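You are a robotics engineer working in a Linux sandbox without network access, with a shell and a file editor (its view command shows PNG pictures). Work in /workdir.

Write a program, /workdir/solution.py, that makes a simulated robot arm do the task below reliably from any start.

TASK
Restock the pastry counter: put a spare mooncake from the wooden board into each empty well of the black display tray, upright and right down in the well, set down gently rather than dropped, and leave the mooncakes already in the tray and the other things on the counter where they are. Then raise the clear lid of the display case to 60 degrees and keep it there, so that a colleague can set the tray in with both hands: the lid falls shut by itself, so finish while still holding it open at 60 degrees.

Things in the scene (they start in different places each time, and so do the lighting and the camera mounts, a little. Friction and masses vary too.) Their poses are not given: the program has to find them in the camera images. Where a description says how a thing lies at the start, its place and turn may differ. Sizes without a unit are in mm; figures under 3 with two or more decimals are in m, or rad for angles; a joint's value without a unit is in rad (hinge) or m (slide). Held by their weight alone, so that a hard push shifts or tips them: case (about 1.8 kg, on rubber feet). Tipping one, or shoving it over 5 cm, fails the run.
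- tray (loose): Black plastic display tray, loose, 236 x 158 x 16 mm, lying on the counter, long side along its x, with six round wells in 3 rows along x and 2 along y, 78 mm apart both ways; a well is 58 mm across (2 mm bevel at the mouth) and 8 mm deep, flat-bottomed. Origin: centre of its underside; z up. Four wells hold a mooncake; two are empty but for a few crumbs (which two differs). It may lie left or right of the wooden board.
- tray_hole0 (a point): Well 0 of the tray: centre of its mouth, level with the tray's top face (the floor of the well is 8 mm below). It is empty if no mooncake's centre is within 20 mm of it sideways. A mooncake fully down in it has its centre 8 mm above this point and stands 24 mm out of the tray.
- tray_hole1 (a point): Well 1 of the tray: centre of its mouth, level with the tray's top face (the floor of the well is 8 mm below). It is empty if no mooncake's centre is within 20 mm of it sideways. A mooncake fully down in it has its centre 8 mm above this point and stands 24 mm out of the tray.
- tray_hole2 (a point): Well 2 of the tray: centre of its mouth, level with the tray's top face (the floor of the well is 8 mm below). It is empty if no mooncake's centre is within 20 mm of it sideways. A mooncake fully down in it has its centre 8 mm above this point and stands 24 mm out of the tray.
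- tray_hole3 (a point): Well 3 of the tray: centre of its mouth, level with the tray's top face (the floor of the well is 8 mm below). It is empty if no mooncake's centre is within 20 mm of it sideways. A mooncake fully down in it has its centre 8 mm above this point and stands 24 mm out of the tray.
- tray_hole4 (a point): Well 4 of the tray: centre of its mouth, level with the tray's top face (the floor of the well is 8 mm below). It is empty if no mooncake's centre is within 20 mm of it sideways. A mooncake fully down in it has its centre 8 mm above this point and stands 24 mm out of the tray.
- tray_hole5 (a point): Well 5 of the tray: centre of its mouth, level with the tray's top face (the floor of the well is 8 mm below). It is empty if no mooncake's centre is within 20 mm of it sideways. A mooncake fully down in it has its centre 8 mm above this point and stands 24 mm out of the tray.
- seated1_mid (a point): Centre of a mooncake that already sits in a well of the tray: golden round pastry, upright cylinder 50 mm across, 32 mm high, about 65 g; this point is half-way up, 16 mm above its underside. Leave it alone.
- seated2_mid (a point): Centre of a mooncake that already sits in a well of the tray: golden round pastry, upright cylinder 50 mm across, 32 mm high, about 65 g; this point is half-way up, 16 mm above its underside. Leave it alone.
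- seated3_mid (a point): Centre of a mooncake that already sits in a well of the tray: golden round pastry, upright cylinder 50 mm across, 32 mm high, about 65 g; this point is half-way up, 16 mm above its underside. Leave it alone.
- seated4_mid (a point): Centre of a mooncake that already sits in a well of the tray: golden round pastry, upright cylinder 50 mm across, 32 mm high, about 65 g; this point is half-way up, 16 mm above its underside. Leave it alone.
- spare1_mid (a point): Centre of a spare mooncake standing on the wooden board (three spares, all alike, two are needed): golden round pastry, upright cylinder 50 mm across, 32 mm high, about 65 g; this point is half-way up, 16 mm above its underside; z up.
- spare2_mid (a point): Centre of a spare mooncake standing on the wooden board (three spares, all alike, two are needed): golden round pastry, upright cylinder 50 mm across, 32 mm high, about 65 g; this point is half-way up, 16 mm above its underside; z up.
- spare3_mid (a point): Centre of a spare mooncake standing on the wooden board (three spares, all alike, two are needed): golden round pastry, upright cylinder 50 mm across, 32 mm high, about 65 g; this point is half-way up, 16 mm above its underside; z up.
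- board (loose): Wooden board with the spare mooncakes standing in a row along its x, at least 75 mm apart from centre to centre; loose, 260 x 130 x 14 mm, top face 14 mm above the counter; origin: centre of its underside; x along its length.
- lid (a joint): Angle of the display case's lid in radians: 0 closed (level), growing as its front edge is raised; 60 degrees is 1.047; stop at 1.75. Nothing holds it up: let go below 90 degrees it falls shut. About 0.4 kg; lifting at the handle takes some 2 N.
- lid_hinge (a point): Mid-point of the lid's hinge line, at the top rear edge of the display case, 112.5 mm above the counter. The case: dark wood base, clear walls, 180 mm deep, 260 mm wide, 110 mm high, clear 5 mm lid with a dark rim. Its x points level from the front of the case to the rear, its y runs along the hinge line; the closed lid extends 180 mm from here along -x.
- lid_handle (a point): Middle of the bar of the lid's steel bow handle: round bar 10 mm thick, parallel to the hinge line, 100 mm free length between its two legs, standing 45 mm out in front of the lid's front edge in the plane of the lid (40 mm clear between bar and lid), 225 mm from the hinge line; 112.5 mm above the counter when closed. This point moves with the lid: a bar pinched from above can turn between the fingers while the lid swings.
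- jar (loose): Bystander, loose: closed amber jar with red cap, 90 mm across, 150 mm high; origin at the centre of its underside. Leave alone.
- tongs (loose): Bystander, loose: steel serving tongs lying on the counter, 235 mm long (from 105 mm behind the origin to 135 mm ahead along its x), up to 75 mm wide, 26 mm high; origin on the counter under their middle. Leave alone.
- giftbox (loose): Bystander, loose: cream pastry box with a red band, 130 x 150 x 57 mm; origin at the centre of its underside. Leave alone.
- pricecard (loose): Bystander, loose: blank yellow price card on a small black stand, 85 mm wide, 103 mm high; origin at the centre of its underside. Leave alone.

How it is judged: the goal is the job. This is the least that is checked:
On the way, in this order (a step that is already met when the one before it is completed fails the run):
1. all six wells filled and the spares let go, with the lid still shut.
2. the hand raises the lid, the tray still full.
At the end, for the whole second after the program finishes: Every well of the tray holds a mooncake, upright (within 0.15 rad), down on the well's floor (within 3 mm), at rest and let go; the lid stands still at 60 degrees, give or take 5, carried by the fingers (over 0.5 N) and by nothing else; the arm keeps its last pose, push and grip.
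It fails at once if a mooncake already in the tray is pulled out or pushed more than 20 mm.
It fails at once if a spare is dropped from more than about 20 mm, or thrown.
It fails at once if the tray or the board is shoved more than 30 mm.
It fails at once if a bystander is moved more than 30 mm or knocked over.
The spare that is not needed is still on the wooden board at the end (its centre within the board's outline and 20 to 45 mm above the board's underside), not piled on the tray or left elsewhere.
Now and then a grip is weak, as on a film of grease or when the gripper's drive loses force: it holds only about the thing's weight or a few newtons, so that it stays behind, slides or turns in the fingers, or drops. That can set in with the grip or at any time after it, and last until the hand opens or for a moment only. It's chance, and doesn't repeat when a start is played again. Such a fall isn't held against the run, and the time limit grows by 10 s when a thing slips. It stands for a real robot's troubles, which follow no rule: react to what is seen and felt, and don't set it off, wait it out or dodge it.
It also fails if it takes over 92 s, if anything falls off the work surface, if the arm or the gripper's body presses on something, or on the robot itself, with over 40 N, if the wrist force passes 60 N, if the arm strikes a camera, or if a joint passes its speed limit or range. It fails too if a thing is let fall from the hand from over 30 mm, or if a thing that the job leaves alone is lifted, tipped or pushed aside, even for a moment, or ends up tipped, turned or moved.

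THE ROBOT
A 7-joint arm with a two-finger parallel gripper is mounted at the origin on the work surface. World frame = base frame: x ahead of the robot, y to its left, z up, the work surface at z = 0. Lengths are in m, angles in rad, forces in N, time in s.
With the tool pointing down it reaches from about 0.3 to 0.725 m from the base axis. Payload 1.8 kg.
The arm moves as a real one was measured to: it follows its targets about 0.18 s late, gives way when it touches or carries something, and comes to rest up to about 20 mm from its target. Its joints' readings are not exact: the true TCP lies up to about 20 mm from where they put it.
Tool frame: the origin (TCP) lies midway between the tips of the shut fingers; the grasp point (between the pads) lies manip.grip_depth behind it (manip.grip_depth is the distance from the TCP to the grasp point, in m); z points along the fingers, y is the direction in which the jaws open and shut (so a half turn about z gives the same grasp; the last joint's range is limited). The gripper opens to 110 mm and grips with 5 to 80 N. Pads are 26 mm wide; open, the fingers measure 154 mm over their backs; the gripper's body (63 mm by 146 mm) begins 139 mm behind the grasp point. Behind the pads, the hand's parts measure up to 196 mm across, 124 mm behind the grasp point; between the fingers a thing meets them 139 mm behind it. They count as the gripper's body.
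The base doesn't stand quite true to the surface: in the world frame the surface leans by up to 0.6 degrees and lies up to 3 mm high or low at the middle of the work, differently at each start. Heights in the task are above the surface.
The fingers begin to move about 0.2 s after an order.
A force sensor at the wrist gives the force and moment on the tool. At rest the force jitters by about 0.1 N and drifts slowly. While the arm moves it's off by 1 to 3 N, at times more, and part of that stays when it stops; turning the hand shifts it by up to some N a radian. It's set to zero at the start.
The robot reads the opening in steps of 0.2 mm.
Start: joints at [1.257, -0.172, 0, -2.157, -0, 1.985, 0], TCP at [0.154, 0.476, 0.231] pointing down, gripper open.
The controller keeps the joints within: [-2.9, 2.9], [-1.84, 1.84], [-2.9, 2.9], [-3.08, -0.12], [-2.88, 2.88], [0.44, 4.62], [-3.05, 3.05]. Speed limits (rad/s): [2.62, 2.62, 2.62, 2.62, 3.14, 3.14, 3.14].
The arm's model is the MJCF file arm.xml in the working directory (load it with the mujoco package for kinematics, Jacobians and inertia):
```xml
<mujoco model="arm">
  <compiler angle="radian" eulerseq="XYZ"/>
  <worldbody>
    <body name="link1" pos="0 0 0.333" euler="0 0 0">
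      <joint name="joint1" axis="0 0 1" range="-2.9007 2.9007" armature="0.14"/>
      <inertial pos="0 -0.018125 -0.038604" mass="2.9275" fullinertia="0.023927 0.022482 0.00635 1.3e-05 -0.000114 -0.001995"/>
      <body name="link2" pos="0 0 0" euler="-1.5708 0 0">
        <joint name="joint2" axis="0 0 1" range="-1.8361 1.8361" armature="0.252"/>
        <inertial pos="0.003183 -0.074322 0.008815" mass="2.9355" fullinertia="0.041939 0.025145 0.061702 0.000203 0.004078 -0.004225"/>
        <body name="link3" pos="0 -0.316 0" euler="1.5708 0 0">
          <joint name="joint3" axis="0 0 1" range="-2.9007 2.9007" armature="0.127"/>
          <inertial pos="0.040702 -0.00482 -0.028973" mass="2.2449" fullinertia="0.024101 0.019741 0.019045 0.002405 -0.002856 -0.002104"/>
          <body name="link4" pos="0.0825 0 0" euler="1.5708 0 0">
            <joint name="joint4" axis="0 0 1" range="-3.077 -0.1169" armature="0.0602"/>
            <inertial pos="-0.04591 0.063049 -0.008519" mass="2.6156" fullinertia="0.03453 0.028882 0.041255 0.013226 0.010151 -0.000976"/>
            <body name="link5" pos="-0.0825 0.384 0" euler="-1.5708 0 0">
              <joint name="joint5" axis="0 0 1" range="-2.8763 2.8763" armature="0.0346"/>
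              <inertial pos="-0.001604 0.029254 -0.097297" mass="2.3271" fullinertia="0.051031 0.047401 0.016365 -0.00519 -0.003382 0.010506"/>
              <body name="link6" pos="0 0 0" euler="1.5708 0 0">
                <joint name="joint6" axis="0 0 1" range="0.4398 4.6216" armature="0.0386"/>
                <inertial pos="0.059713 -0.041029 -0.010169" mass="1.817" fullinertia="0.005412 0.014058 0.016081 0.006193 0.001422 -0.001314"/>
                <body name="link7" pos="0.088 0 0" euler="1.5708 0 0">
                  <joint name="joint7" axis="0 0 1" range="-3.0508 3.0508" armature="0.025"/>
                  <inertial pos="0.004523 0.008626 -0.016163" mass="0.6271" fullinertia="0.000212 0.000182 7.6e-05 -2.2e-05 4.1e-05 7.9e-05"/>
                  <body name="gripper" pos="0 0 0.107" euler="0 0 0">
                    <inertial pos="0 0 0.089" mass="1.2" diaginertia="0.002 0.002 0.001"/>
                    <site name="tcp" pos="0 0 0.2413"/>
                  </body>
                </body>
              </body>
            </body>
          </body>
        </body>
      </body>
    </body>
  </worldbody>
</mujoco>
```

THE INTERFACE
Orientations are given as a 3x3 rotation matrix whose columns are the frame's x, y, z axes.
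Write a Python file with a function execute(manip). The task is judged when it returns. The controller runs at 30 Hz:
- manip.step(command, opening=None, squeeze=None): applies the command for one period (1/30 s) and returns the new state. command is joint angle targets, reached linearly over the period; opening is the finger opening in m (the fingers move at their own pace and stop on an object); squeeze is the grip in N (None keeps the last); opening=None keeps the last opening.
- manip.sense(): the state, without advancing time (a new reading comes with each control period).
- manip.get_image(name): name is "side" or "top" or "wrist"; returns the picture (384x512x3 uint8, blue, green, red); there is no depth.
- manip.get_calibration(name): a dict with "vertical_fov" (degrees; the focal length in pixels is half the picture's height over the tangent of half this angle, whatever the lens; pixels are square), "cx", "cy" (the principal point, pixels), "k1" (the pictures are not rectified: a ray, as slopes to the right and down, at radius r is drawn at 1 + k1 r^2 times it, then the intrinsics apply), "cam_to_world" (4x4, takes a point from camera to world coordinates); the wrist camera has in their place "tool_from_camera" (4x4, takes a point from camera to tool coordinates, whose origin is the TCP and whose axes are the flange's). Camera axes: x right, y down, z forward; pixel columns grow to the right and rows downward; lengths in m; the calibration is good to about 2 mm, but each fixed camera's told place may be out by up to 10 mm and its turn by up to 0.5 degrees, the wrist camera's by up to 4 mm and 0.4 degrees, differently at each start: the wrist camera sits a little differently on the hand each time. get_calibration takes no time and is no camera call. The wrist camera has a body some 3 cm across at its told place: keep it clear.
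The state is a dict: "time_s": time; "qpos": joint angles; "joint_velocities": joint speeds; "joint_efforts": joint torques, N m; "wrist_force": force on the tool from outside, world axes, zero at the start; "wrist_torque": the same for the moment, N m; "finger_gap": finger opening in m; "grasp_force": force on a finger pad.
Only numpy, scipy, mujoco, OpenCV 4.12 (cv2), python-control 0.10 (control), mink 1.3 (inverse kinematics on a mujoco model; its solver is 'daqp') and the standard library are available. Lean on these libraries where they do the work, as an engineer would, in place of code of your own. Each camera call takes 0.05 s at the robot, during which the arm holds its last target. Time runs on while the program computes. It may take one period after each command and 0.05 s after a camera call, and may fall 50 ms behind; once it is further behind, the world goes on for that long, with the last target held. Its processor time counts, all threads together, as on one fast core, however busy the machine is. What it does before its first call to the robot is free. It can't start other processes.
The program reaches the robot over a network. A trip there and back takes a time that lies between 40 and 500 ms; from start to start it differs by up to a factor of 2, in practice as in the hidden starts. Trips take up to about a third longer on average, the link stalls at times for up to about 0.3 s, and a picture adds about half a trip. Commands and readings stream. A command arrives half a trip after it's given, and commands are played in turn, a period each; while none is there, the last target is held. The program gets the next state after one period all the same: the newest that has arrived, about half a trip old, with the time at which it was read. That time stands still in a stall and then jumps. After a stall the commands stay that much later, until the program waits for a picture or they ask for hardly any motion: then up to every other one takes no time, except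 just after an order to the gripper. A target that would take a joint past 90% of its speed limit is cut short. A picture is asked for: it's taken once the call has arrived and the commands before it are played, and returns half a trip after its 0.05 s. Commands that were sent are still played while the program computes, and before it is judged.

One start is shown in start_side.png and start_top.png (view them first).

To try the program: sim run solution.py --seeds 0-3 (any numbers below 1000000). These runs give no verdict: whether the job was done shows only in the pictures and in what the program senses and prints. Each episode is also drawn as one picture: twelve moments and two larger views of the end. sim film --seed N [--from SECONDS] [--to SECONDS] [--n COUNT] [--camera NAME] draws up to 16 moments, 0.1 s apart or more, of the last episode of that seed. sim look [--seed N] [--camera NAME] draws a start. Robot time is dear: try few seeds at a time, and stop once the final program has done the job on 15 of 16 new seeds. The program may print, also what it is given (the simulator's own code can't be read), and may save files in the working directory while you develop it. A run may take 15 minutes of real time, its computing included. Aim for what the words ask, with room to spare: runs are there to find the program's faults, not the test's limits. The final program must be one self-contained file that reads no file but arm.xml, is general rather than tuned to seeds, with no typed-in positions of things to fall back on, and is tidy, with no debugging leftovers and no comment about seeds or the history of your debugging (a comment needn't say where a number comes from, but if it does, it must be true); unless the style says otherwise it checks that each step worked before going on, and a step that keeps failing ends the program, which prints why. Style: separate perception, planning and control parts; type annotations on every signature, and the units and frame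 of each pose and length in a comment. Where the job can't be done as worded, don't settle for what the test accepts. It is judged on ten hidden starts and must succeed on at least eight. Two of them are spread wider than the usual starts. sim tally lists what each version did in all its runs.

View /workdir/start_side.png

View /workdir/start_top.png

```bash
cd /workdir; ls -la; sim --help; sim run --help; sim look --help; sim film --help; nproc; python -V
```

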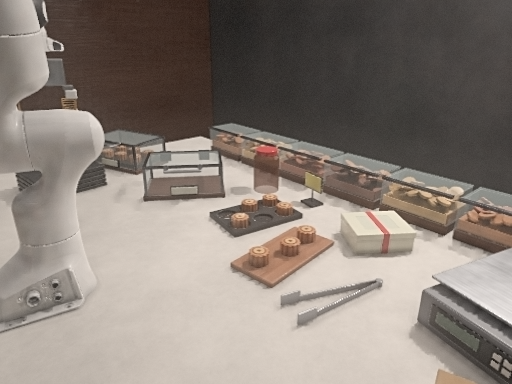

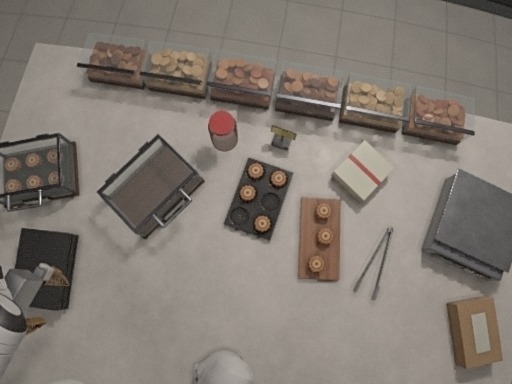

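```text
total 532
drwxr-xr-x  3 agent agent   4096 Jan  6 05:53 .
drwxr-xr-x 23 root  root    4096 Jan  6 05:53 ..
-rw-r--r--  1 agent agent   2518 Jan  1  1970 arm.xml
drwxr-xr-x  2 agent agent   4096 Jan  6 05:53 pics
-rw-r--r--  1 agent agent 259042 Jan  1  1970 start_side.png
-rw-r--r--  1 agent agent 266019 Jan  1  1970 start_top.png
usage: sim [-h] {run,look,film,tally} ...

positional arguments:
  {run,look,film,tally}

options:
  -h, --help            show this help message and exit
usage: sim run [-h] [--seeds SEEDS] [--film] program

positional arguments:
  program

options:
  -h, --help     show this help message and exit
  --seeds SEEDS
  --film
usage: sim look [-h] [--seed SEED] [--camera CAMERA]

options:
  -h, --help       show this help message and exit
  --seed SEED
  --camera CAMERA
usage: sim film [-h] [--seed SEED] [--from START] [--to STOP] [--n N]
                [--camera CAMERA]

options:
  -h, --help       show this help message and exit
  --seed SEED
  --from START
  --to STOP
  --n N
  --camera CAMERA
4
Python 3.13.15
```

```bash
cd /workdir; for s in 0 1 2 3 4 5 6 7; do sim look --seed $s --camera top; done; sim look --seed 0 --camera wrist; sim look --seed 1; ls -la pics; sim tally
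```

```text
picture: /workdir/pics/look_1.png
picture: /workdir/pics/look_2.png
picture: /workdir/pics/look_3.png
picture: /workdir/pics/look_4.png
picture: /workdir/pics/look_5.png
picture: /workdir/pics/look_6.png
picture: /workdir/pics/look_7.png
picture: /workdir/pics/look_8.png
picture: /workdir/pics/look_9.png
picture: /workdir/pics/look_10.png
total 2628
drwxr-xr-x 2 agent agent   4096 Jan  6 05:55 .
drwxr-xr-x 3 agent agent   4096 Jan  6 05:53 ..
-rw-r--r-- 1 agent agent 263229 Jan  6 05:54 look_1.png
-rw-r--r-- 1 agent agent 262437 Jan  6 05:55 look_10.png
-rw-r--r-- 1 agent agent 271284 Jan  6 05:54 look_2.png
-rw-r--r-- 1 agent agent 269030 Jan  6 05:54 look_3.png
-rw-r--r-- 1 agent agent 273085 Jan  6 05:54 look_4.png
-rw-r--r-- 1 agent agent 259938 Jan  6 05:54 look_5.png
-rw-r--r-- 1 agent agent 263866 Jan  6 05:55 look_6.png
-rw-r--r-- 1 agent agent 268362 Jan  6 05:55 look_7.png
-rw-r--r-- 1 agent agent 265667 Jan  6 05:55 look_8.png
-rw-r--r-- 1 agent agent 263980 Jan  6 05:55 look_9.png
no runs yet
```

```bash
cd /workdir; python -c "
import cv2,numpy as np
ims=[cv2.imread(f'pics/look_{i}.png') for i in range(1,10)]
print([i.shape for i in ims])
cv2.imwrite('m.png',np.vstack([np.hstack(ims[i:i+3]) for i in (0,3,6)]))
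cv2.imwrite('m2.png',cv2.resize(cv2.imread('start_top.png')[100:320,80:380],None,fx=4,fy=4,interpolation=cv2.INTER_CUBIC))
"
```

View /workdir/m.png

View /workdir/m2.png

```text
[(384, 512, 3), (384, 512, 3), (384, 512, 3), (384, 512, 3), (384, 512, 3), (384, 512, 3), (384, 512, 3), (384, 512, 3), (384, 512, 3)]
```

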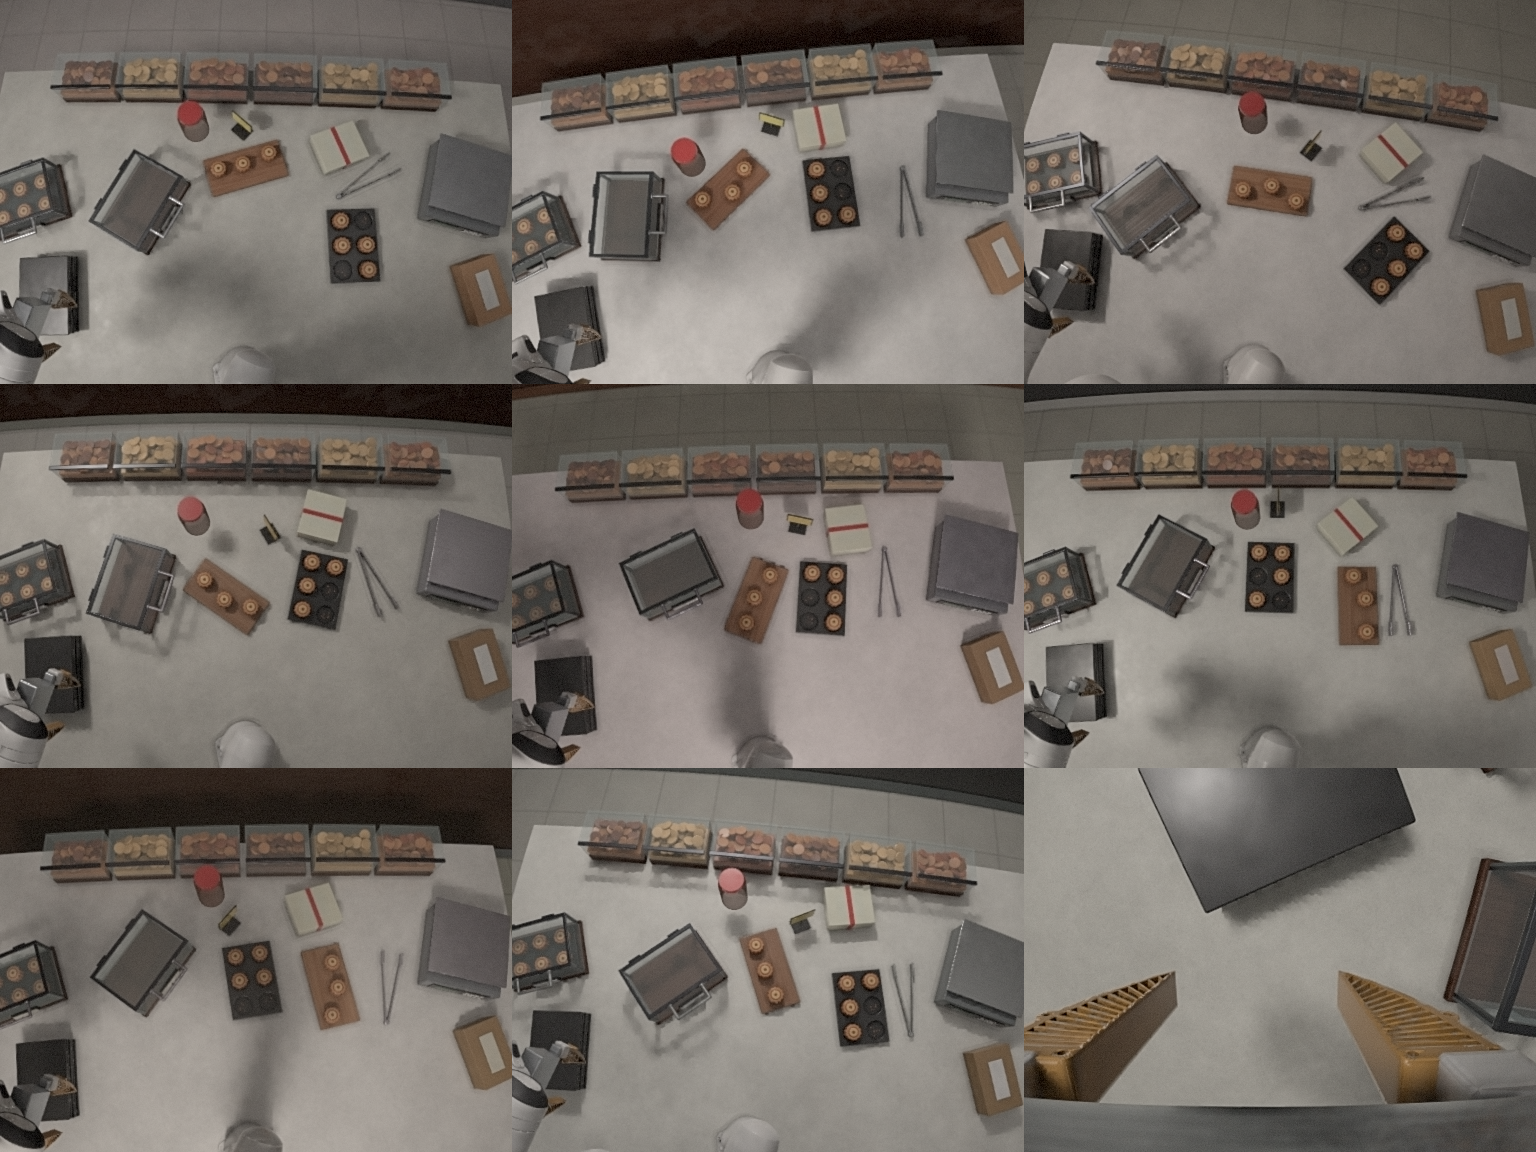

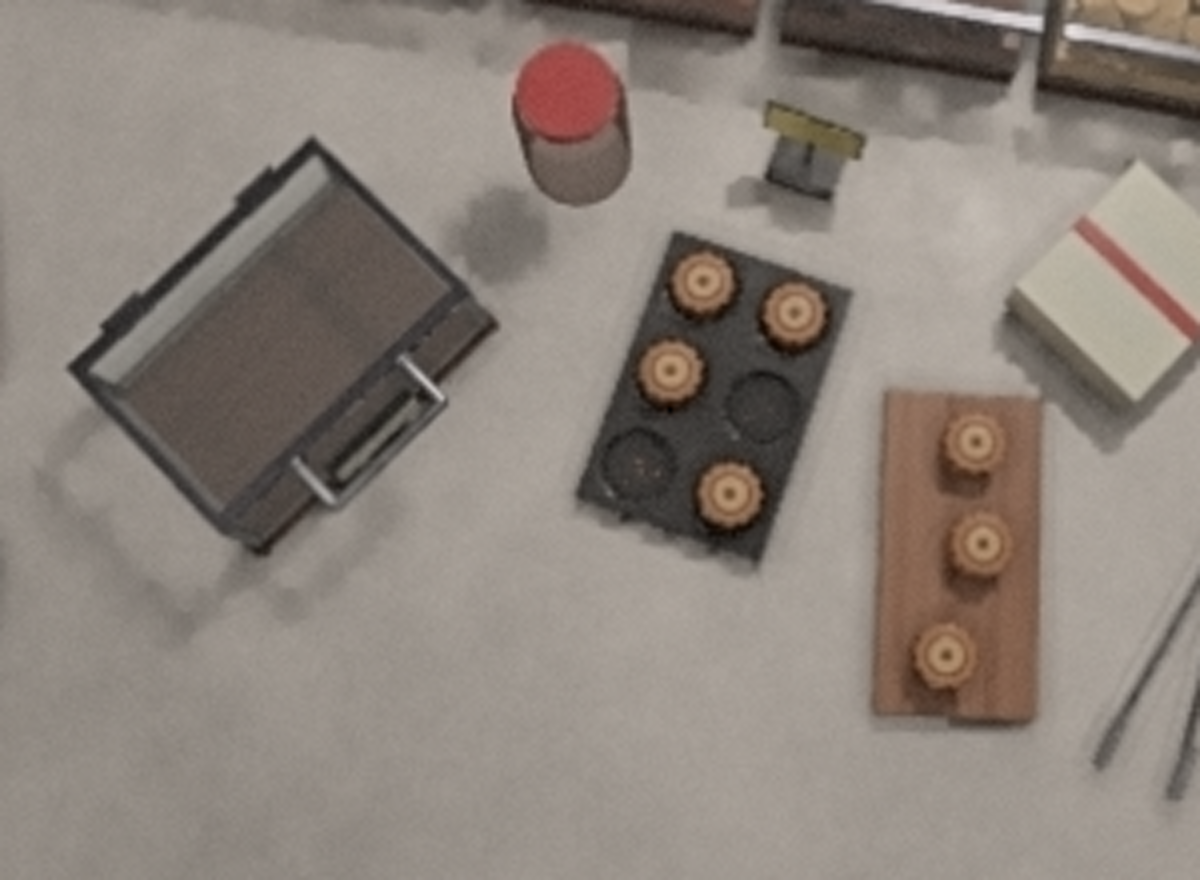

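```bash
cd /workdir; mkdir -p dev data; cat > dev/p0.py <<'E'
import numpy as np, cv2, pickle, time
np.set_printoptions(precision=4,suppress=True)
def execute(manip):
    print(manip.grip_depth, [a for a in dir(manip) if not a.startswith('_')])
    d={}
    for n in ('side','top','wrist'):
        c=manip.get_calibration(n); print(n,c)
        t=manip.sense()['time_s']
        d[n]=(c,manip.get_image(n)); print(t,manip.sense()['time_s'])
    print(manip.sense())
    pickle.dump(d,open('data/p0_%d.pkl'%(time.time()%100000),'wb'))
E
sim run dev/p0.py --seeds 0; ls data pics
```

```text
seed 0: ran (2.18 s)
  peaks (forces smoothed over 0.04 s; joint_speed as a share of its limit): {'wrist_N': 0.05, 'joint_speed': 0.0}
  printed:
    0.0189 ['IKError', 'get_calibration', 'get_image', 'grip_depth', 'sense', 'step']
    side {'vertical_fov': 51.54127801475836, 'cx': 253.9430828505644, 'cy': 190.38728955907766, 'k1': 0.0366630270508802, 'cam_to_world': array([[ 0.7393, -0.267 ,  0.6182, -0.1867],
           [-0.6731, -0.2658,  0.6901, -0.8284],
           [-0.02  , -0.9263, -0.3762,  0.5326],
           [ 0.    ,  0.    ,  0.    ,  1.    ]])}
    0.0 0.2083
    top {'vertical_fov': 53.77743657892866, 'cx': 251.2511832300013, 'cy': 191.34338336250005, 'k1': -0.124353187432077, 'cam_to_world': array([[ 0.0198, -0.9793,  0.2016,  0.3098],
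           [-0.9998, -0.019 ,  0.0064, -0.0193],
           [-0.0024, -0.2017, -0.9794,  1.2282],
           [ 0.    ,  0.    ,  0.    ,  1.    ]])}
    0.2083 0.525
    wrist {'vertical_fov': 59.41721808449446, 'cx': 255.17025579132624, 'cy': 187.16143078117463, 'k1': -0.09540728316744015, 'tool_from_camera': array([[ 0.0007, -0.9802, -0.1981,  0.0643],
           [ 1.    ,  0.0008, -0.0005,  0.0162],
           [ 0.0006, -0.1981,  0.9802, -0.2215],
           [ 0.    ,  0.    ,  0.    ,  1.    ]])}
    0.525 0.8083
    {'time_s': 0.8083, 'qpos': array([ 1.257 , -0.1651, -0.    , -2.1563, -0.    ,  1.9854, -0.    ]), 'joint_velocities': array([ 0.0016, -0.0008, -0.0002,  0.0009, -0.002 ,  0.0007, -0.0002]), 'joint_efforts': array([ -0.0449, -28.3432,  -0.2362,  25.551 ,   0.7676,   2.7051,
            -0.0888]), 'wrist_force': array([ 0.0291, -0.1176,  0.0748]), 'wrist_torque': array([-0.0038,  0.0047, -0.0066]), 'grasp_force': 0.0, 'finger_gap': 0.110442}
1 run
data:
p0_14950.pkl

pics:
look_1.png
look_10.png
look_2.png
look_3.png
look_4.png
look_5.png
look_6.png
look_7.png
look_8.png
look_9.png
```

```bash
cd /workdir; rm data/*; cat > dev/p0.py <<'E'
import numpy as np, cv2, pickle, time
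def execute(manip):
    d={}
    for n in ('top','side','wrist'):
        d[n]=(manip.get_calibration(n),manip.get_image(n))
    k=int(abs(d['top'][0]['cx'])*1e4)
    print(k,manip.sense()['time_s'],d['wrist'][0]['tool_from_camera'][:3,3].round(4))
    pickle.dump(d,open('data/p0_%d.pkl'%k,'wb'))
E
sim run dev/p0.py --seeds 0-11 | grep -v -e peaks -e printed; ls data
```

```text
seed 0: ran (2.18 s)
    2512511 0.8083 [ 0.0643  0.0162 -0.2215]
seed 1: ran (2.24 s)
    2512511 0.8583 [ 0.0643  0.0162 -0.2215]
seed 2: ran (2.01 s)
    2512511 0.65 [ 0.0643  0.0162 -0.2215]
seed 3: ran (2.07 s)
    2512511 0.7083 [ 0.0643  0.0162 -0.2215]
seed 4: ran (2.07 s)
    2512511 0.7083 [ 0.0643  0.0162 -0.2215]
seed 5: ran (2.16 s)
    2512511 0.775 [ 0.0643  0.0162 -0.2215]
seed 6: ran (2.0 s)
    2512511 0.6417 [ 0.0643  0.0162 -0.2215]
seed 7: ran (2.02 s)
    2512511 0.6583 [ 0.0643  0.0162 -0.2215]
seed 8: ran (2.34 s)
    2512511 0.95 [ 0.0643  0.0162 -0.2215]
seed 9: ran (2.33 s)
    2512511 0.9333 [ 0.0643  0.0162 -0.2215]
seed 10: ran (2.2 s)
    2512511 0.825 [ 0.0643  0.0162 -0.2215]
seed 11: ran (1.98 s)
    2512511 0.625 [ 0.0643  0.0162 -0.2215]
12 run
p0_2512511.pkl
```

```bash
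cd /workdir; rm data/*; cat > dev/p0.py <<'E'
import numpy as np, cv2, pickle, os
def execute(manip):
    d={}
    for n in ('top','wrist'):
        d[n]=(manip.get_calibration(n),manip.get_image(n))
    k=int(abs(d['top'][0]['cam_to_world'][0,3])*1e6)
    print(k,d['top'][0]['cam_to_world'][:3,3].round(4))
    pickle.dump(d,open('data/p0_%d.pkl'%k,'wb'))
E
sim run dev/p0.py --seeds 0-9 | grep -v -e peaks -e printed; ls data
```

```text
seed 0: ran (1.9 s)
    309805 [ 0.3098 -0.0193  1.2282]
seed 1: ran (1.93 s)
    313980 [0.314  0.0103 1.2061]
seed 2: ran (1.77 s)
    303195 [ 0.3032 -0.0293  1.2088]
seed 3: ran (1.82 s)
    321972 [ 0.322  -0.029   1.2365]
seed 4: ran (1.81 s)
    327483 [ 0.3275 -0.0166  1.2299]
seed 5: ran (1.87 s)
    310190 [ 0.3102 -0.0225  1.2339]
seed 6: ran (1.77 s)
    308559 [ 0.3086 -0.0088  1.2088]
seed 7: ran (1.77 s)
    283585 [ 0.2836 -0.0228  1.2133]
seed 8: ran (2.01 s)
    310638 [3.1060e-01 9.0000e-04 1.2419e+00]
seed 9: ran (1.98 s)
    331575 [ 0.3316 -0.0108  1.2239]
10 run
p0_283585.pkl
p0_303195.pkl
p0_308559.pkl
p0_309805.pkl
p0_310190.pkl
p0_310638.pkl
p0_313980.pkl
p0_321972.pkl
p0_327483.pkl
p0_331575.pkl
```

```bash
cd /workdir; cat > dev/base.py <<'E'
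import numpy as np, cv2, mujoco, mink, pickle, glob
from dataclasses import dataclass
from scipy.spatial.transform import Rotation
np.set_printoptions(precision=4,suppress=True,linewidth=160)
class View:
    def __init__(s,img,cal,pose):
        s.img=img; s.f=img.shape[0]/2/np.tan(np.radians(cal['vertical_fov'])/2); s.c=np.array([cal['cx'],cal['cy']]); s.k1=cal['k1']; s.pose=pose
    def project(s,p):
        q=(p-s.pose[:3,3])@s.pose[:3,:3]; xy=q[...,:2]/q[...,2:]
        return s.c+s.f*xy*(1+s.k1*np.minimum((xy**2).sum(-1,keepdims=True),1.5))
    def ortho(s,z,x0,x1,y0,y1,res):
        X,Y=np.meshgrid(np.arange(x1,x0,-res),np.arange(y1,y0,-res),indexing='ij')
        uv=s.project(np.stack([X,Y,0*X+z],-1)).astype(np.float32)
        return cv2.remap(s.img,uv[...,0],uv[...,1],cv2.INTER_CUBIC)
class Kin:
    def __init__(s):
        s.m=mujoco.MjModel.from_xml_path('arm.xml'); s.c=mink.Configuration(s.m)
        s.t=mink.FrameTask('tcp','site',1.,1.,lm_damping=0); s.p=mink.PostureTask(s.m,cost=[0,0,.02,0,0,0,0])
        s.p.set_target(np.zeros(7))
    def fk(s,q):
        s.c.update(q); return s.c.get_transform_frame_to_world('tcp','site').as_matrix()
    def ik(s,T,q,n=30):
        s.c.update(q); s.t.set_target(mink.SE3.from_matrix(T))
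        for i in range(n):
            v=mink.solve_ik(s.c,[s.t,s.p],1.,'daqp',damping=1e-4); v*=min(1,.3/max(abs(v).max(),1e-9)); s.c.integrate_inplace(v,1.)
            if abs(v).max()<1e-5:break
        return s.c.q.copy()
def down(p,yaw):
    T=np.eye(4); c,s=np.cos(yaw),np.sin(yaw); T[:3,:3]=[[c,s,0],[s,-c,0],[0,0,-1]]; T[:3,3]=p; return T
E
python - <<'E'
exec(open('dev/base.py').read())
ims=[]
for f in sorted(glob.glob('data/p0*'))[:4]:
    c,i=pickle.load(open(f,'rb'))['top']; v=View(i,c,c['cam_to_world']); print(f)
    o=v.ortho(.043,.15,.9,-.5,.7,.0015)
    for x in np.arange(.2,.9,.1): cv2.putText(o,'%.1f'%x,(0,int((.9-x)/.0015)),0,.4,(0,255,0))
    for y in np.arange(-.4,.7,.1): cv2.putText(o,'|%.1f'%y,(int((.7-y)/.0015),490),0,.4,(0,255,0))
    ims.append(o)
cv2.imwrite('m.png',np.vstack([np.hstack(ims[:2]),np.hstack(ims[2:])]))
k=Kin(); print(k.fk(np.array([1.257, -0.172, 0, -2.157, -0, 1.985, 0])))
E
```

View /workdir/m.png

```text
data/p0_283585.pkl
data/p0_303195.pkl
data/p0_308559.pkl
data/p0_309805.pkl
[[ 0.3087  0.9512 -0.      0.1543]
 [ 0.9512 -0.3087  0.      0.4755]
 [-0.     -0.     -1.      0.2311]
 [ 0.      0.      0.      1.    ]]
```

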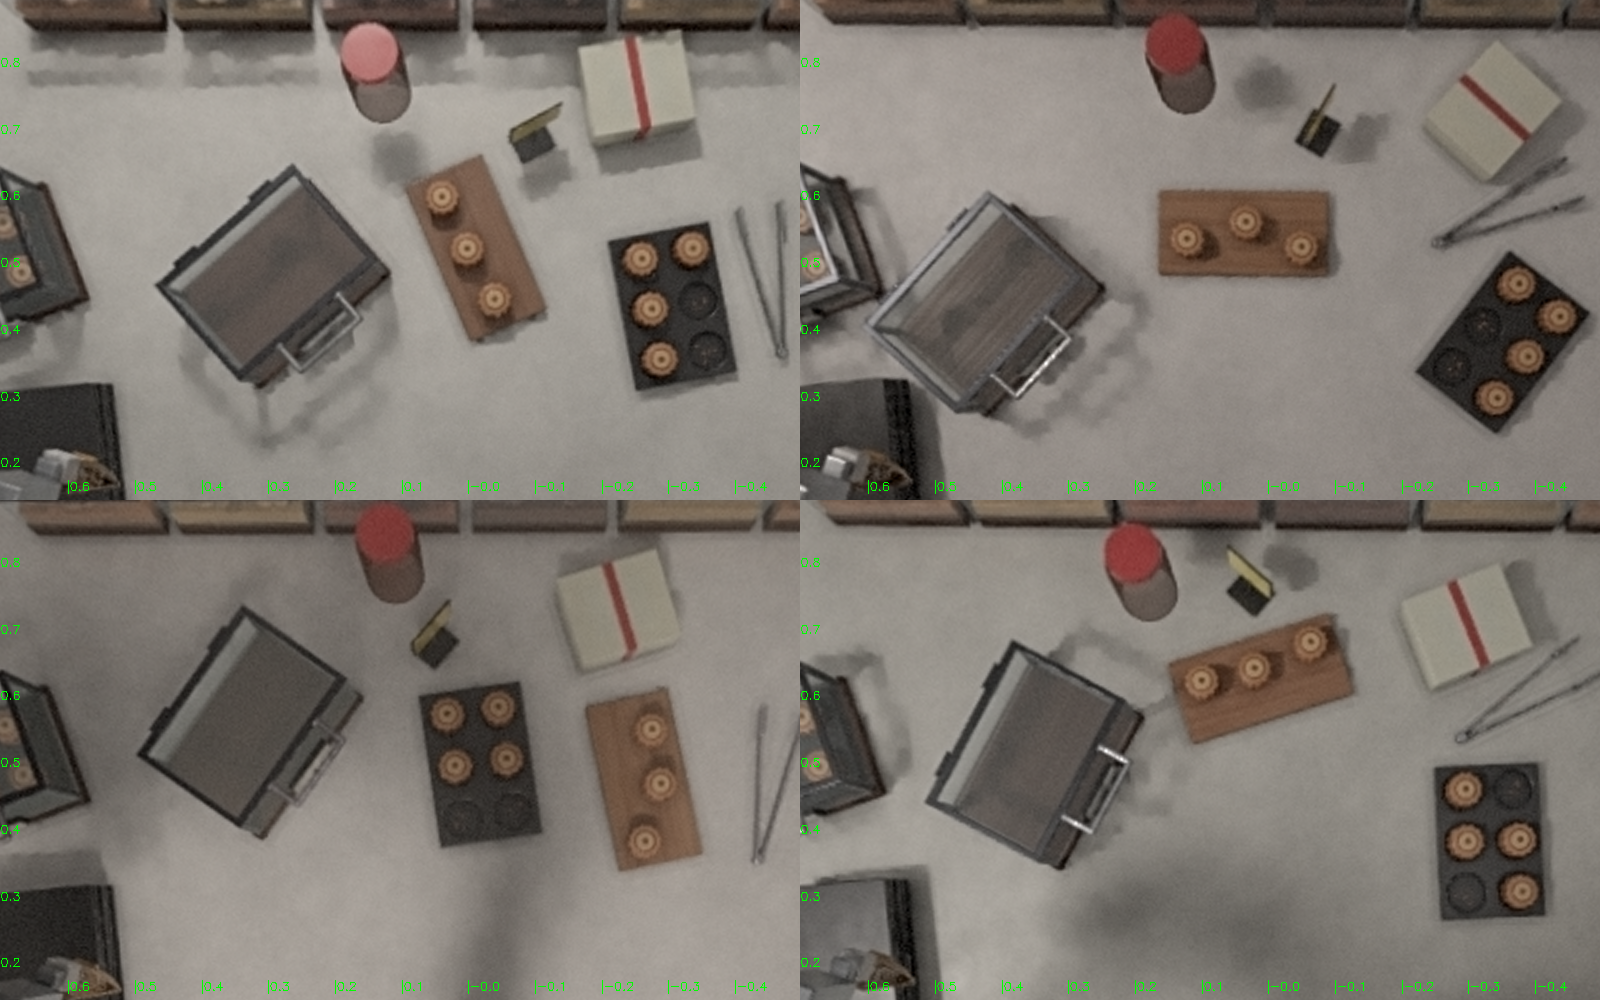

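```bash
cd /workdir; cat dev/base.py > dev/p1.py; cat >> dev/p1.py <<'E'
def execute(manip):
    k=Kin(); log=[]; shots=[]; cal=manip.get_calibration('wrist')
    S=dict(q=np.array(manip.sense()['qpos']))
    T=k.fk(S['q']); S['p']=T[:3,3].copy(); S['yaw']=np.arctan2(T[1,0],T[0,0])
    def step(**kw):
        s=manip.step(S['q'],**kw); log.append((S['q'].copy(),s)); return s
    def move(p,yaw,dur,**kw):
        p=np.array(p);p0,y0=S['p'],S['yaw'];n=int(dur*30)
        for i in range(1,n+1):
            u=i/n;u=u**3*(10-15*u+6*u*u)
            S['q']=k.ik(down(p0+(p-p0)*u,y0+(yaw-y0)*u),S['q'],4); step(**kw)
        S['p'],S['yaw']=p,yaw
    def wait(t,**kw):
        for i in range(int(t*30)): s=step(**kw)
        return s
    def shot(n):
        wait(.6); im=manip.get_image('wrist'); s=manip.sense(); shots.append((n,im,s,S['q'].copy(),len(log)))
        print(n,s['time_s'],(k.fk(s['qpos'])[:3,3]-S['p'])*1e3,s['qpos']-S['q'],s['wrist_force'])
    move([.446,.22,.23],-.47,2); shot('h1')
    move([.446,.22,.15],-.47,1); shot('h2')
    move([.446,.22,.23],-.47,.8)
    move([.62,.02,.16],.3,1.5); shot('b1')
    move([.62,.02,.08],.3,1); shot('b2')
    move([.62,.02,.16],.3,.8)
    move([.38,-.33,.16],-.78,2); shot('t1')
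    move([.31,-.29,.08],-.78,1); shot('t2')
    move([.31,-.29,.08],.78,1.5); shot('t3')
    move([.38,-.05,.08],0,1.5,opening=0.); shot('closed')
    for d in ([.002,0,0],[.002,0,0],[.002,0,0],[-.002,0,0],[-.002,0,0],[-.002,0,0],[0,.003,0],[0,.003,0],[0,-.003,0],[0,-.003,0]):
        move(S['p']+d,0,.2); shot('s')
    move([.38,-.05,.035],0,1); f0=wait(.5)['wrist_force'][2]
    for i in range(200):
        S['p']=S['p']-[0,0,.0004]; S['q']=k.ik(down(S['p'],0),S['q'],3); s=step()
        if s['wrist_force'][2]-f0>6:break
    shot('touch')
    move([.38,-.05,.08],0,1,opening=.05); shot('o50')
    pickle.dump((cal,log,shots),open('data/p1.pkl','wb'))
E
sim run dev/p1.py --seeds 0
python - <<'E'
exec(open('dev/base.py').read())
cal,log,shots=pickle.load(open('data/p1.pkl','rb'))
ims=[s[1] for s in shots if s[0]!='s'][:8]+[shots[-1][1]]
cv2.imwrite('m.png',np.vstack([np.hstack(ims[i:i+3]) for i in (0,3,6)]))
E
python -c "import matplotlib"
```

View /workdir/m.png

```text
seed 0: ran (39.93 s, 0.05 s of it while the program computed)
  peaks (forces smoothed over 0.04 s; joint_speed as a share of its limit): {'wrist_N': 10.09, 'joint_speed': 0.6}
  printed:
    h1 2.8083 [-5.4122 -4.1828 -6.1238] [ 0.0042 -0.0014 -0.0074 -0.0142  0.     -0.0021 -0.0231] [ 0.4814 -0.8975 -0.1179]
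    h2 4.7 [-1.7927 -2.4978 -5.0314] [ 0.0042  0.019  -0.0074  0.0131  0.     -0.0167 -0.0227] [ 0.5697 -0.7913 -0.0554]
    b1 7.8833 [-3.8626 -1.2571 -6.4223] [ 0.0041  0.0008 -0.0057 -0.0145  0.      0.0084  0.0129] [ 0.7014 -0.5525 -0.0697]
    b2 9.7917 [-2.1348 -1.3592 -6.0852] [ 0.0041  0.0188 -0.0058  0.0159  0.     -0.0164  0.0129] [ 0.504  -0.3466  0.0636]
    t1 13.4583 [-1.3743 -0.5527 -5.0951] [ 0.0051  0.026  -0.0079  0.0214  0.     -0.0194 -0.023 ] [ 0.6143 -1.2279 -0.0029]
    t2 15.35 [ 1.7212  1.9399 -5.9775] [ 0.0131  0.0342 -0.0079  0.0247  0.     -0.0163  0.014 ] [ 0.4305 -1.507   0.1773]
    t3 17.725 [ 0.5649  1.0447 -6.1388] [ 0.0097  0.0342 -0.0079  0.0243  0.     -0.0163  0.0151] [ 0.1593 -0.1272 -0.1787]
    closed 20.1083 [-3.1235 -0.592  -4.5968] [-0.0059  0.0239  0.0043  0.0145  0.     -0.0153 -0.0224] [ 0.9366 -0.6104  0.1766]
    s 21.1833 [-4.5433 -0.6691 -4.4639] [-0.0065  0.0175  0.0043  0.0086  0.     -0.0141 -0.0228] [ 0.8251 -0.3277  0.0778]
    s 22.425 [-5.8479 -0.7649 -4.3027] [-0.0072  0.0112  0.0043  0.0026  0.     -0.0125 -0.0232] [ 1.0339 -0.4531  0.0735]
    s 23.5083 [-7.159  -0.8546 -4.1424] [-0.0079  0.0048  0.0043 -0.0034  0.     -0.0108 -0.0236] [ 0.8273 -0.4707  0.1108]
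    s 24.6583 [-5.1572 -0.8554 -4.1407] [-0.0072  0.0112  0.0043  0.0026  0.     -0.0105 -0.023 ] [ 0.8385 -0.3401 -0.0253]
    s 25.7417 [-3.1533 -0.8572 -4.1374] [-0.0066  0.0175  0.0043  0.0086  0.     -0.0101 -0.0223] [ 0.9396 -0.4353  0.084 ]
    s 26.8083 [-1.1545 -0.8569 -4.1371] [-0.0059  0.0239  0.0043  0.0145  0.     -0.0097 -0.0216] [ 0.7561 -0.5917  0.0617]
    s 27.8917 [-1.1214 -3.5943 -4.1403] [-0.0129  0.0251  0.0043  0.0157  0.     -0.0096 -0.0266] [ 0.7237 -0.5715  0.0967]
    s 29.0417 [-0.6902 -3.2675 -4.1392] [-0.012   0.0263  0.0043  0.0167  0.     -0.0095 -0.0258] [ 0.7929 -0.5828 -0.0009]
    s 30.125 [-0.6959 -0.2671 -4.1417] [-0.0042  0.0251  0.0043  0.0157  0.     -0.0096 -0.018 ] [ 0.7963 -0.4935  0.0324]
    s 31.2167 [-0.8049  1.8475 -4.1406] [ 0.0036  0.0239  0.0012  0.0145  0.     -0.0097 -0.0103] [ 0.7622 -0.6303  0.3046]
    touch 36.6333 [-1.755   2.037   7.9222] [ 0.0036 -0.0205  0.0012  0.0129  0.     -0.0492 -0.0103] [-2.3558  0.3473  9.8744]
    o50 38.5167 [ 4.9038  1.1223 -5.0415] [ 0.0036  0.0202  0.0012  0.0008  0.      0.027  -0.0103] [ 0.6666 -0.6538 -0.1159]
seed 0 drawn, picture: /workdir/pics/film_24_0.png
1 run
```

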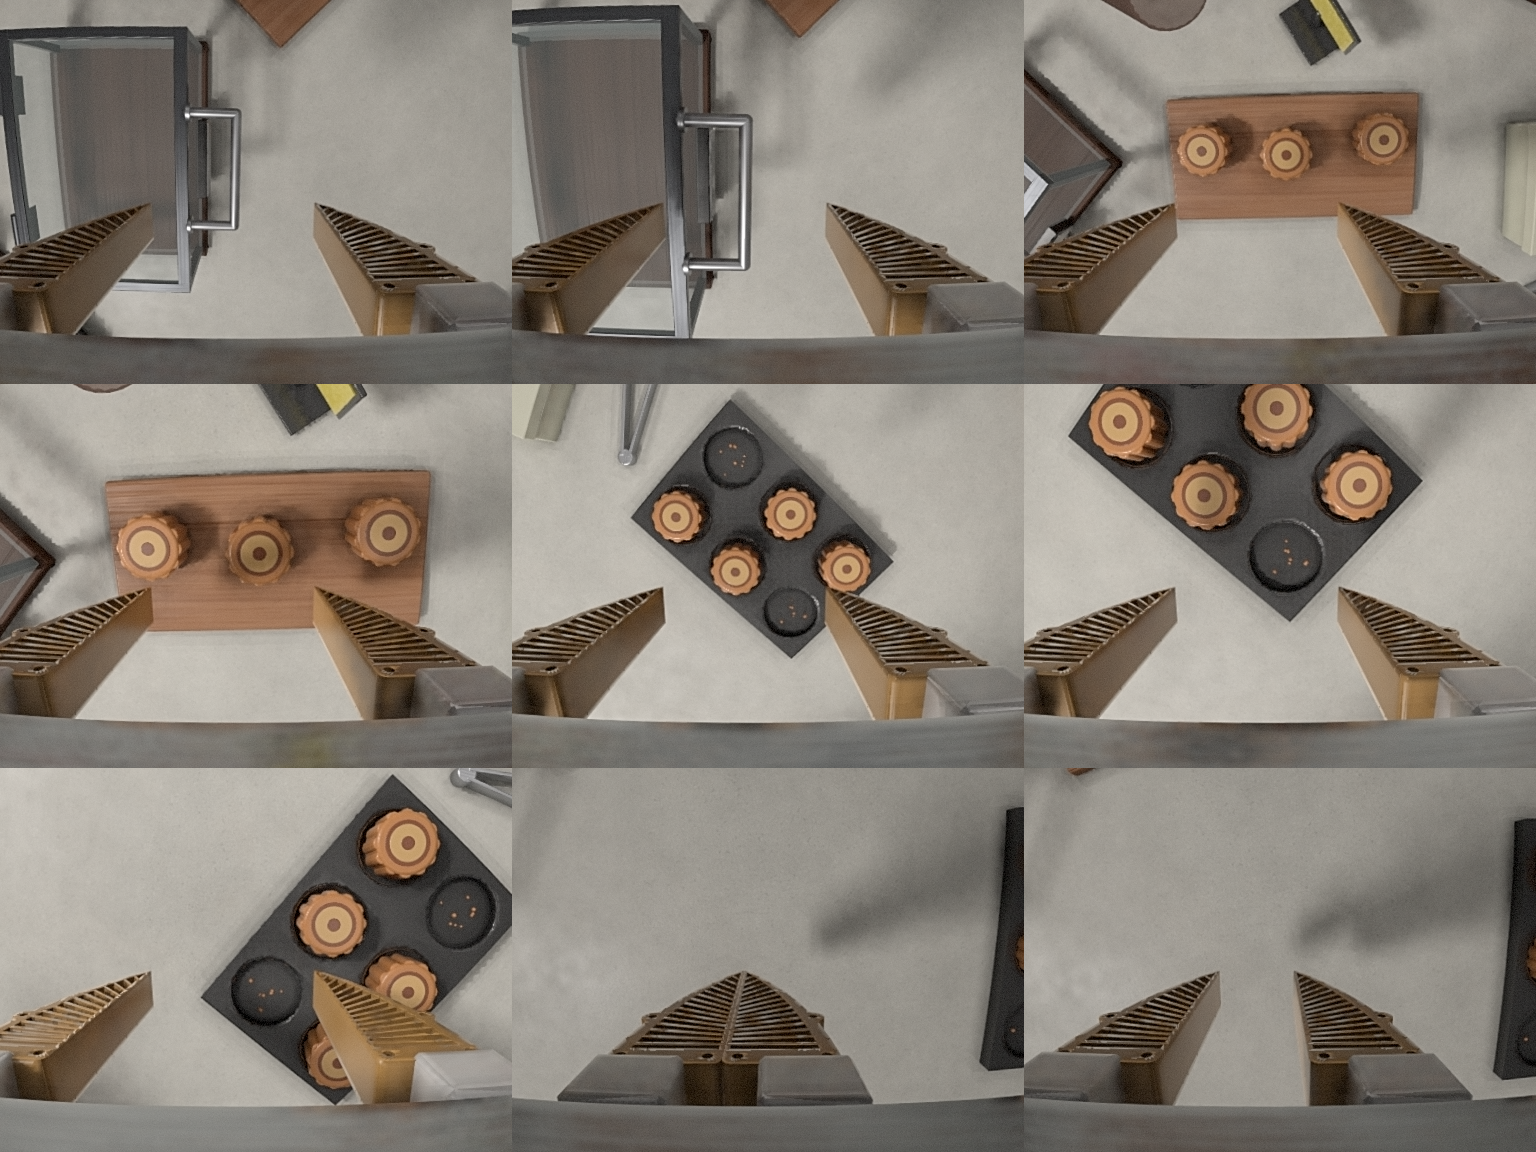

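```bash
cd /workdir; python - <<'E'
exec(open('dev/base.py').read())
import matplotlib; matplotlib.use('Agg'); import matplotlib.pyplot as plt
cal,log,shots=pickle.load(open('data/p1.pkl','rb'))
qc=np.array([l[0] for l in log]); q=np.array([l[1]['qpos'] for l in log]); t=np.array([l[1]['time_s'] for l in log]); F=np.array([l[1]['wrist_force'] for l in log]); tau=np.array([l[1]['joint_efforts'] for l in log]);v=np.array([l[1]['joint_velocities'] for l in log])
k=Kin()
fig,a=plt.subplots(9,1,figsize=(16,16))
for j in range(7):
    a[j].plot(q[:,j]-np.roll(qc[:,j],11),'.-',ms=2); a[j].plot(np.gradient(np.roll(qc[:,j],11))*2); a[j].set_ylim(-.06,.06); a[j].grid()
a[7].plot(F); a[7].grid()
P=np.array([k.fk(x)[:3,3] for x in q]);Pc=np.array([k.fk(x)[:3,3] for x in qc])
a[8].plot((P-np.roll(Pc,11,0))*1e3);a[8].set_ylim(-20,20);a[8].grid()
plt.tight_layout();plt.savefig('m.png',dpi=90)
for d in range(6,15): print(d,np.sqrt(((q-np.roll(qc,d,0))[20:400]**2).mean(0)))
for i in range(len(log)-150,len(log)-40,3): print(i,t[i],P[i]*1e3,Pc[i,2]*1e3,F[i])
print(np.diff(t)[:100].round(3))
E
```

View /workdir/m.png

```text
6 [0.0437 0.0489 0.0068 0.0538 0.     0.0349 0.0705]
7 [0.0342 0.0439 0.0068 0.0474 0.     0.0304 0.0583]
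8 [0.0248 0.0391 0.0068 0.041  0.     0.0261 0.0465]
9 [0.0156 0.0345 0.0068 0.0347 0.     0.0219 0.0354]
10 [0.0075 0.0301 0.0068 0.0286 0.     0.0182 0.0264]
11 [0.0074 0.0263 0.0068 0.023  0.     0.0154 0.0219]
12 [0.0155 0.0233 0.0068 0.0185 0.     0.014  0.0248]
13 [0.0248 0.0214 0.0068 0.0159 0.     0.0145 0.0331]
14 [0.0342 0.0211 0.0068 0.0162 0.     0.0166 0.0438]
829 32.9833 [376.8405 -47.8173  32.5154] 31.8000021063565 [ 0.4991 -0.5774  0.3299]
832 33.075 [377.0406 -47.8416  32.5589] 30.60000211756006 [ 0.7163 -0.5846  0.3435]
835 33.175 [377.4468 -47.8923  32.5154] 29.40000212864677 [ 0.8078 -0.5794  0.3766]
838 33.2833 [377.8191 -47.9384  31.9475] 28.200002139613296 [ 0.7411 -0.4273  0.3283]
841 33.3833 [377.9239 -47.951   30.8962] 27.000002150455256 [ 0.6737 -0.4774  0.215 ]
844 33.4833 [377.8844 -47.9447  29.5707] 25.80000216116904 [ 0.7436 -0.2431  0.1547]
847 33.575 [377.8272 -47.9381  28.2979] 24.600002171751594 [ 0.8354 -0.4328 -0.0092]
850 33.6833 [377.8056 -47.9295  26.8569] 23.40000218219948 [ 0.8112 -0.5902  0.1126]
853 33.7833 [377.8263 -47.9353  25.6044] 22.200002192507647 [ 0.757  -0.6573  0.0201]
856 33.8833 [377.8638 -47.9377  24.4077] 21.00000220267398 [ 0.7023 -0.8386  0.2504]
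859 33.9833 [377.8898 -47.9407  23.2222] 19.800002212695205 [ 0.681  -0.6907  0.2482]
862 34.075 [377.9005 -47.9361  22.1334] 18.600002222566385 [ 0.6539 -0.5545  0.1538]
865 34.1833 [377.9176 -47.9398  20.8474] 17.40000223228541 [ 0.6045 -0.5494  0.0638]
868 34.275 [377.9274 -47.9373  19.7525] 16.200002241849226 [ 0.7746 -0.7409  0.178 ]
871 34.3833 [377.9341 -47.9363  18.4479] 15.000002251252726 [ 0.7044 -0.8096  0.2348]
874 34.4833 [377.9487 -47.9371  17.2477] 13.800002260494853 [ 0.8113 -0.6461  0.1466]
877 34.5833 [377.9602 -47.9412  16.0441] 12.600002269570338 [ 0.7094 -0.8228  0.0925]
880 34.6833 [377.971  -47.9388  14.8408] 11.4000022784779 [ 0.7414 -0.6431  0.3701]
883 34.7833 [377.9833 -47.9429  13.6374] 10.200002287212934 [ 0.9124 -0.5082  0.2521]
886 34.8833 [377.9936 -47.9389  12.4337] 9.000002295772996 [ 0.6538 -0.3478  0.2185]
889 34.9833 [378.014  -47.9392  11.2363] 7.800002304156173 [ 0.7399 -0.6946 -0.1147]
892 35.0833 [378.0285 -47.9369  10.0353] 6.6000023123577725 [ 0.8919 -0.8458  0.037 ]
895 35.1833 [378.0414 -47.938    8.833 ] 5.400002320376268 [ 0.5859 -0.5307  0.105 ]
898 35.275 [378.0524 -47.9391   7.732 ] 4.200002328208413 [ 0.4429 -0.6962  0.1066]
901 35.375 [378.1492 -47.9508   6.8455] 3.0000023358517924 [-0.2961 -0.2749  4.2998]
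904 35.4667 [378.1625 -47.953    6.8401] 1.8000023433029921 [-0.8075 -0.4805  4.8331]
907 35.5833 [378.1983 -47.9594   6.849 ] 0.600002350560902 [-0.7281 -0.3735  4.7713]
910 35.6833 [378.2051 -47.9579   6.7788] -0.5999976423781139 [-1.0807 -0.2989  5.4021]
913 35.775 [378.2169 -47.9561   6.6907] -1.3999976377813972 [-1.3981  0.033   6.7921]
916 35.8833 [378.2279 -47.9619   6.6157] -1.3999976377813972 [-1.9744 -0.0102  8.0454]
919 35.9833 [378.241  -47.9645   6.5437] -1.3999976377813972 [-2.2097  0.2886  9.3505]
922 36.0833 [378.2431 -47.9604   6.5225] -1.3999976377813972 [-2.3613  0.2815  9.8535]
925 36.175 [378.2403 -47.9661   6.5202] -1.3999976377813972 [-2.3543  0.3272  9.7568]
928 36.275 [378.2361 -47.9617   6.5176] -1.3999976377813972 [-2.2651  0.3622  9.8875]
931 36.6667 [378.2342 -47.9645   6.5158] -1.3713393152079978 [-2.3618  0.3266  9.6557]
934 36.7667 [378.2409 -47.968    6.5197] 0.16416253642828615 [-2.3667  0.2109  9.6764]
937 36.875 [378.2405 -47.9618   6.5197] 5.659329572843569 [-2.5052  0.2398  9.6992]
[0.    0.033 0.033 0.025 0.033 0.033 0.042 0.025 0.042 0.    0.05  0.05  0.033 0.025 0.033 0.033 0.033 0.033 0.025 0.042 0.042 0.025 0.033 0.042 0.025 0.033
 0.042 0.025 0.033 0.033 0.025 0.05  0.017 0.033 0.05  0.033 0.017 0.05  0.025 0.033 0.042 0.025 0.042 0.025 0.033 0.025 0.05  0.025 0.042 0.033 0.033 0.033
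 0.025 0.042 0.033 0.033 0.033 0.017 0.042 0.042 0.033 0.025 0.033 0.025 0.05  0.033 0.033 0.033 0.033 0.033 0.033 0.025 0.042 0.033 0.025 0.033 0.033 0.317
 0.025 0.042 0.033 0.033 0.017 0.033 0.042 0.033 0.033 0.042 0.033 0.033 0.025 0.042 0.033 0.025 0.042 0.017 0.05  0.033 0.025 0.033]
```

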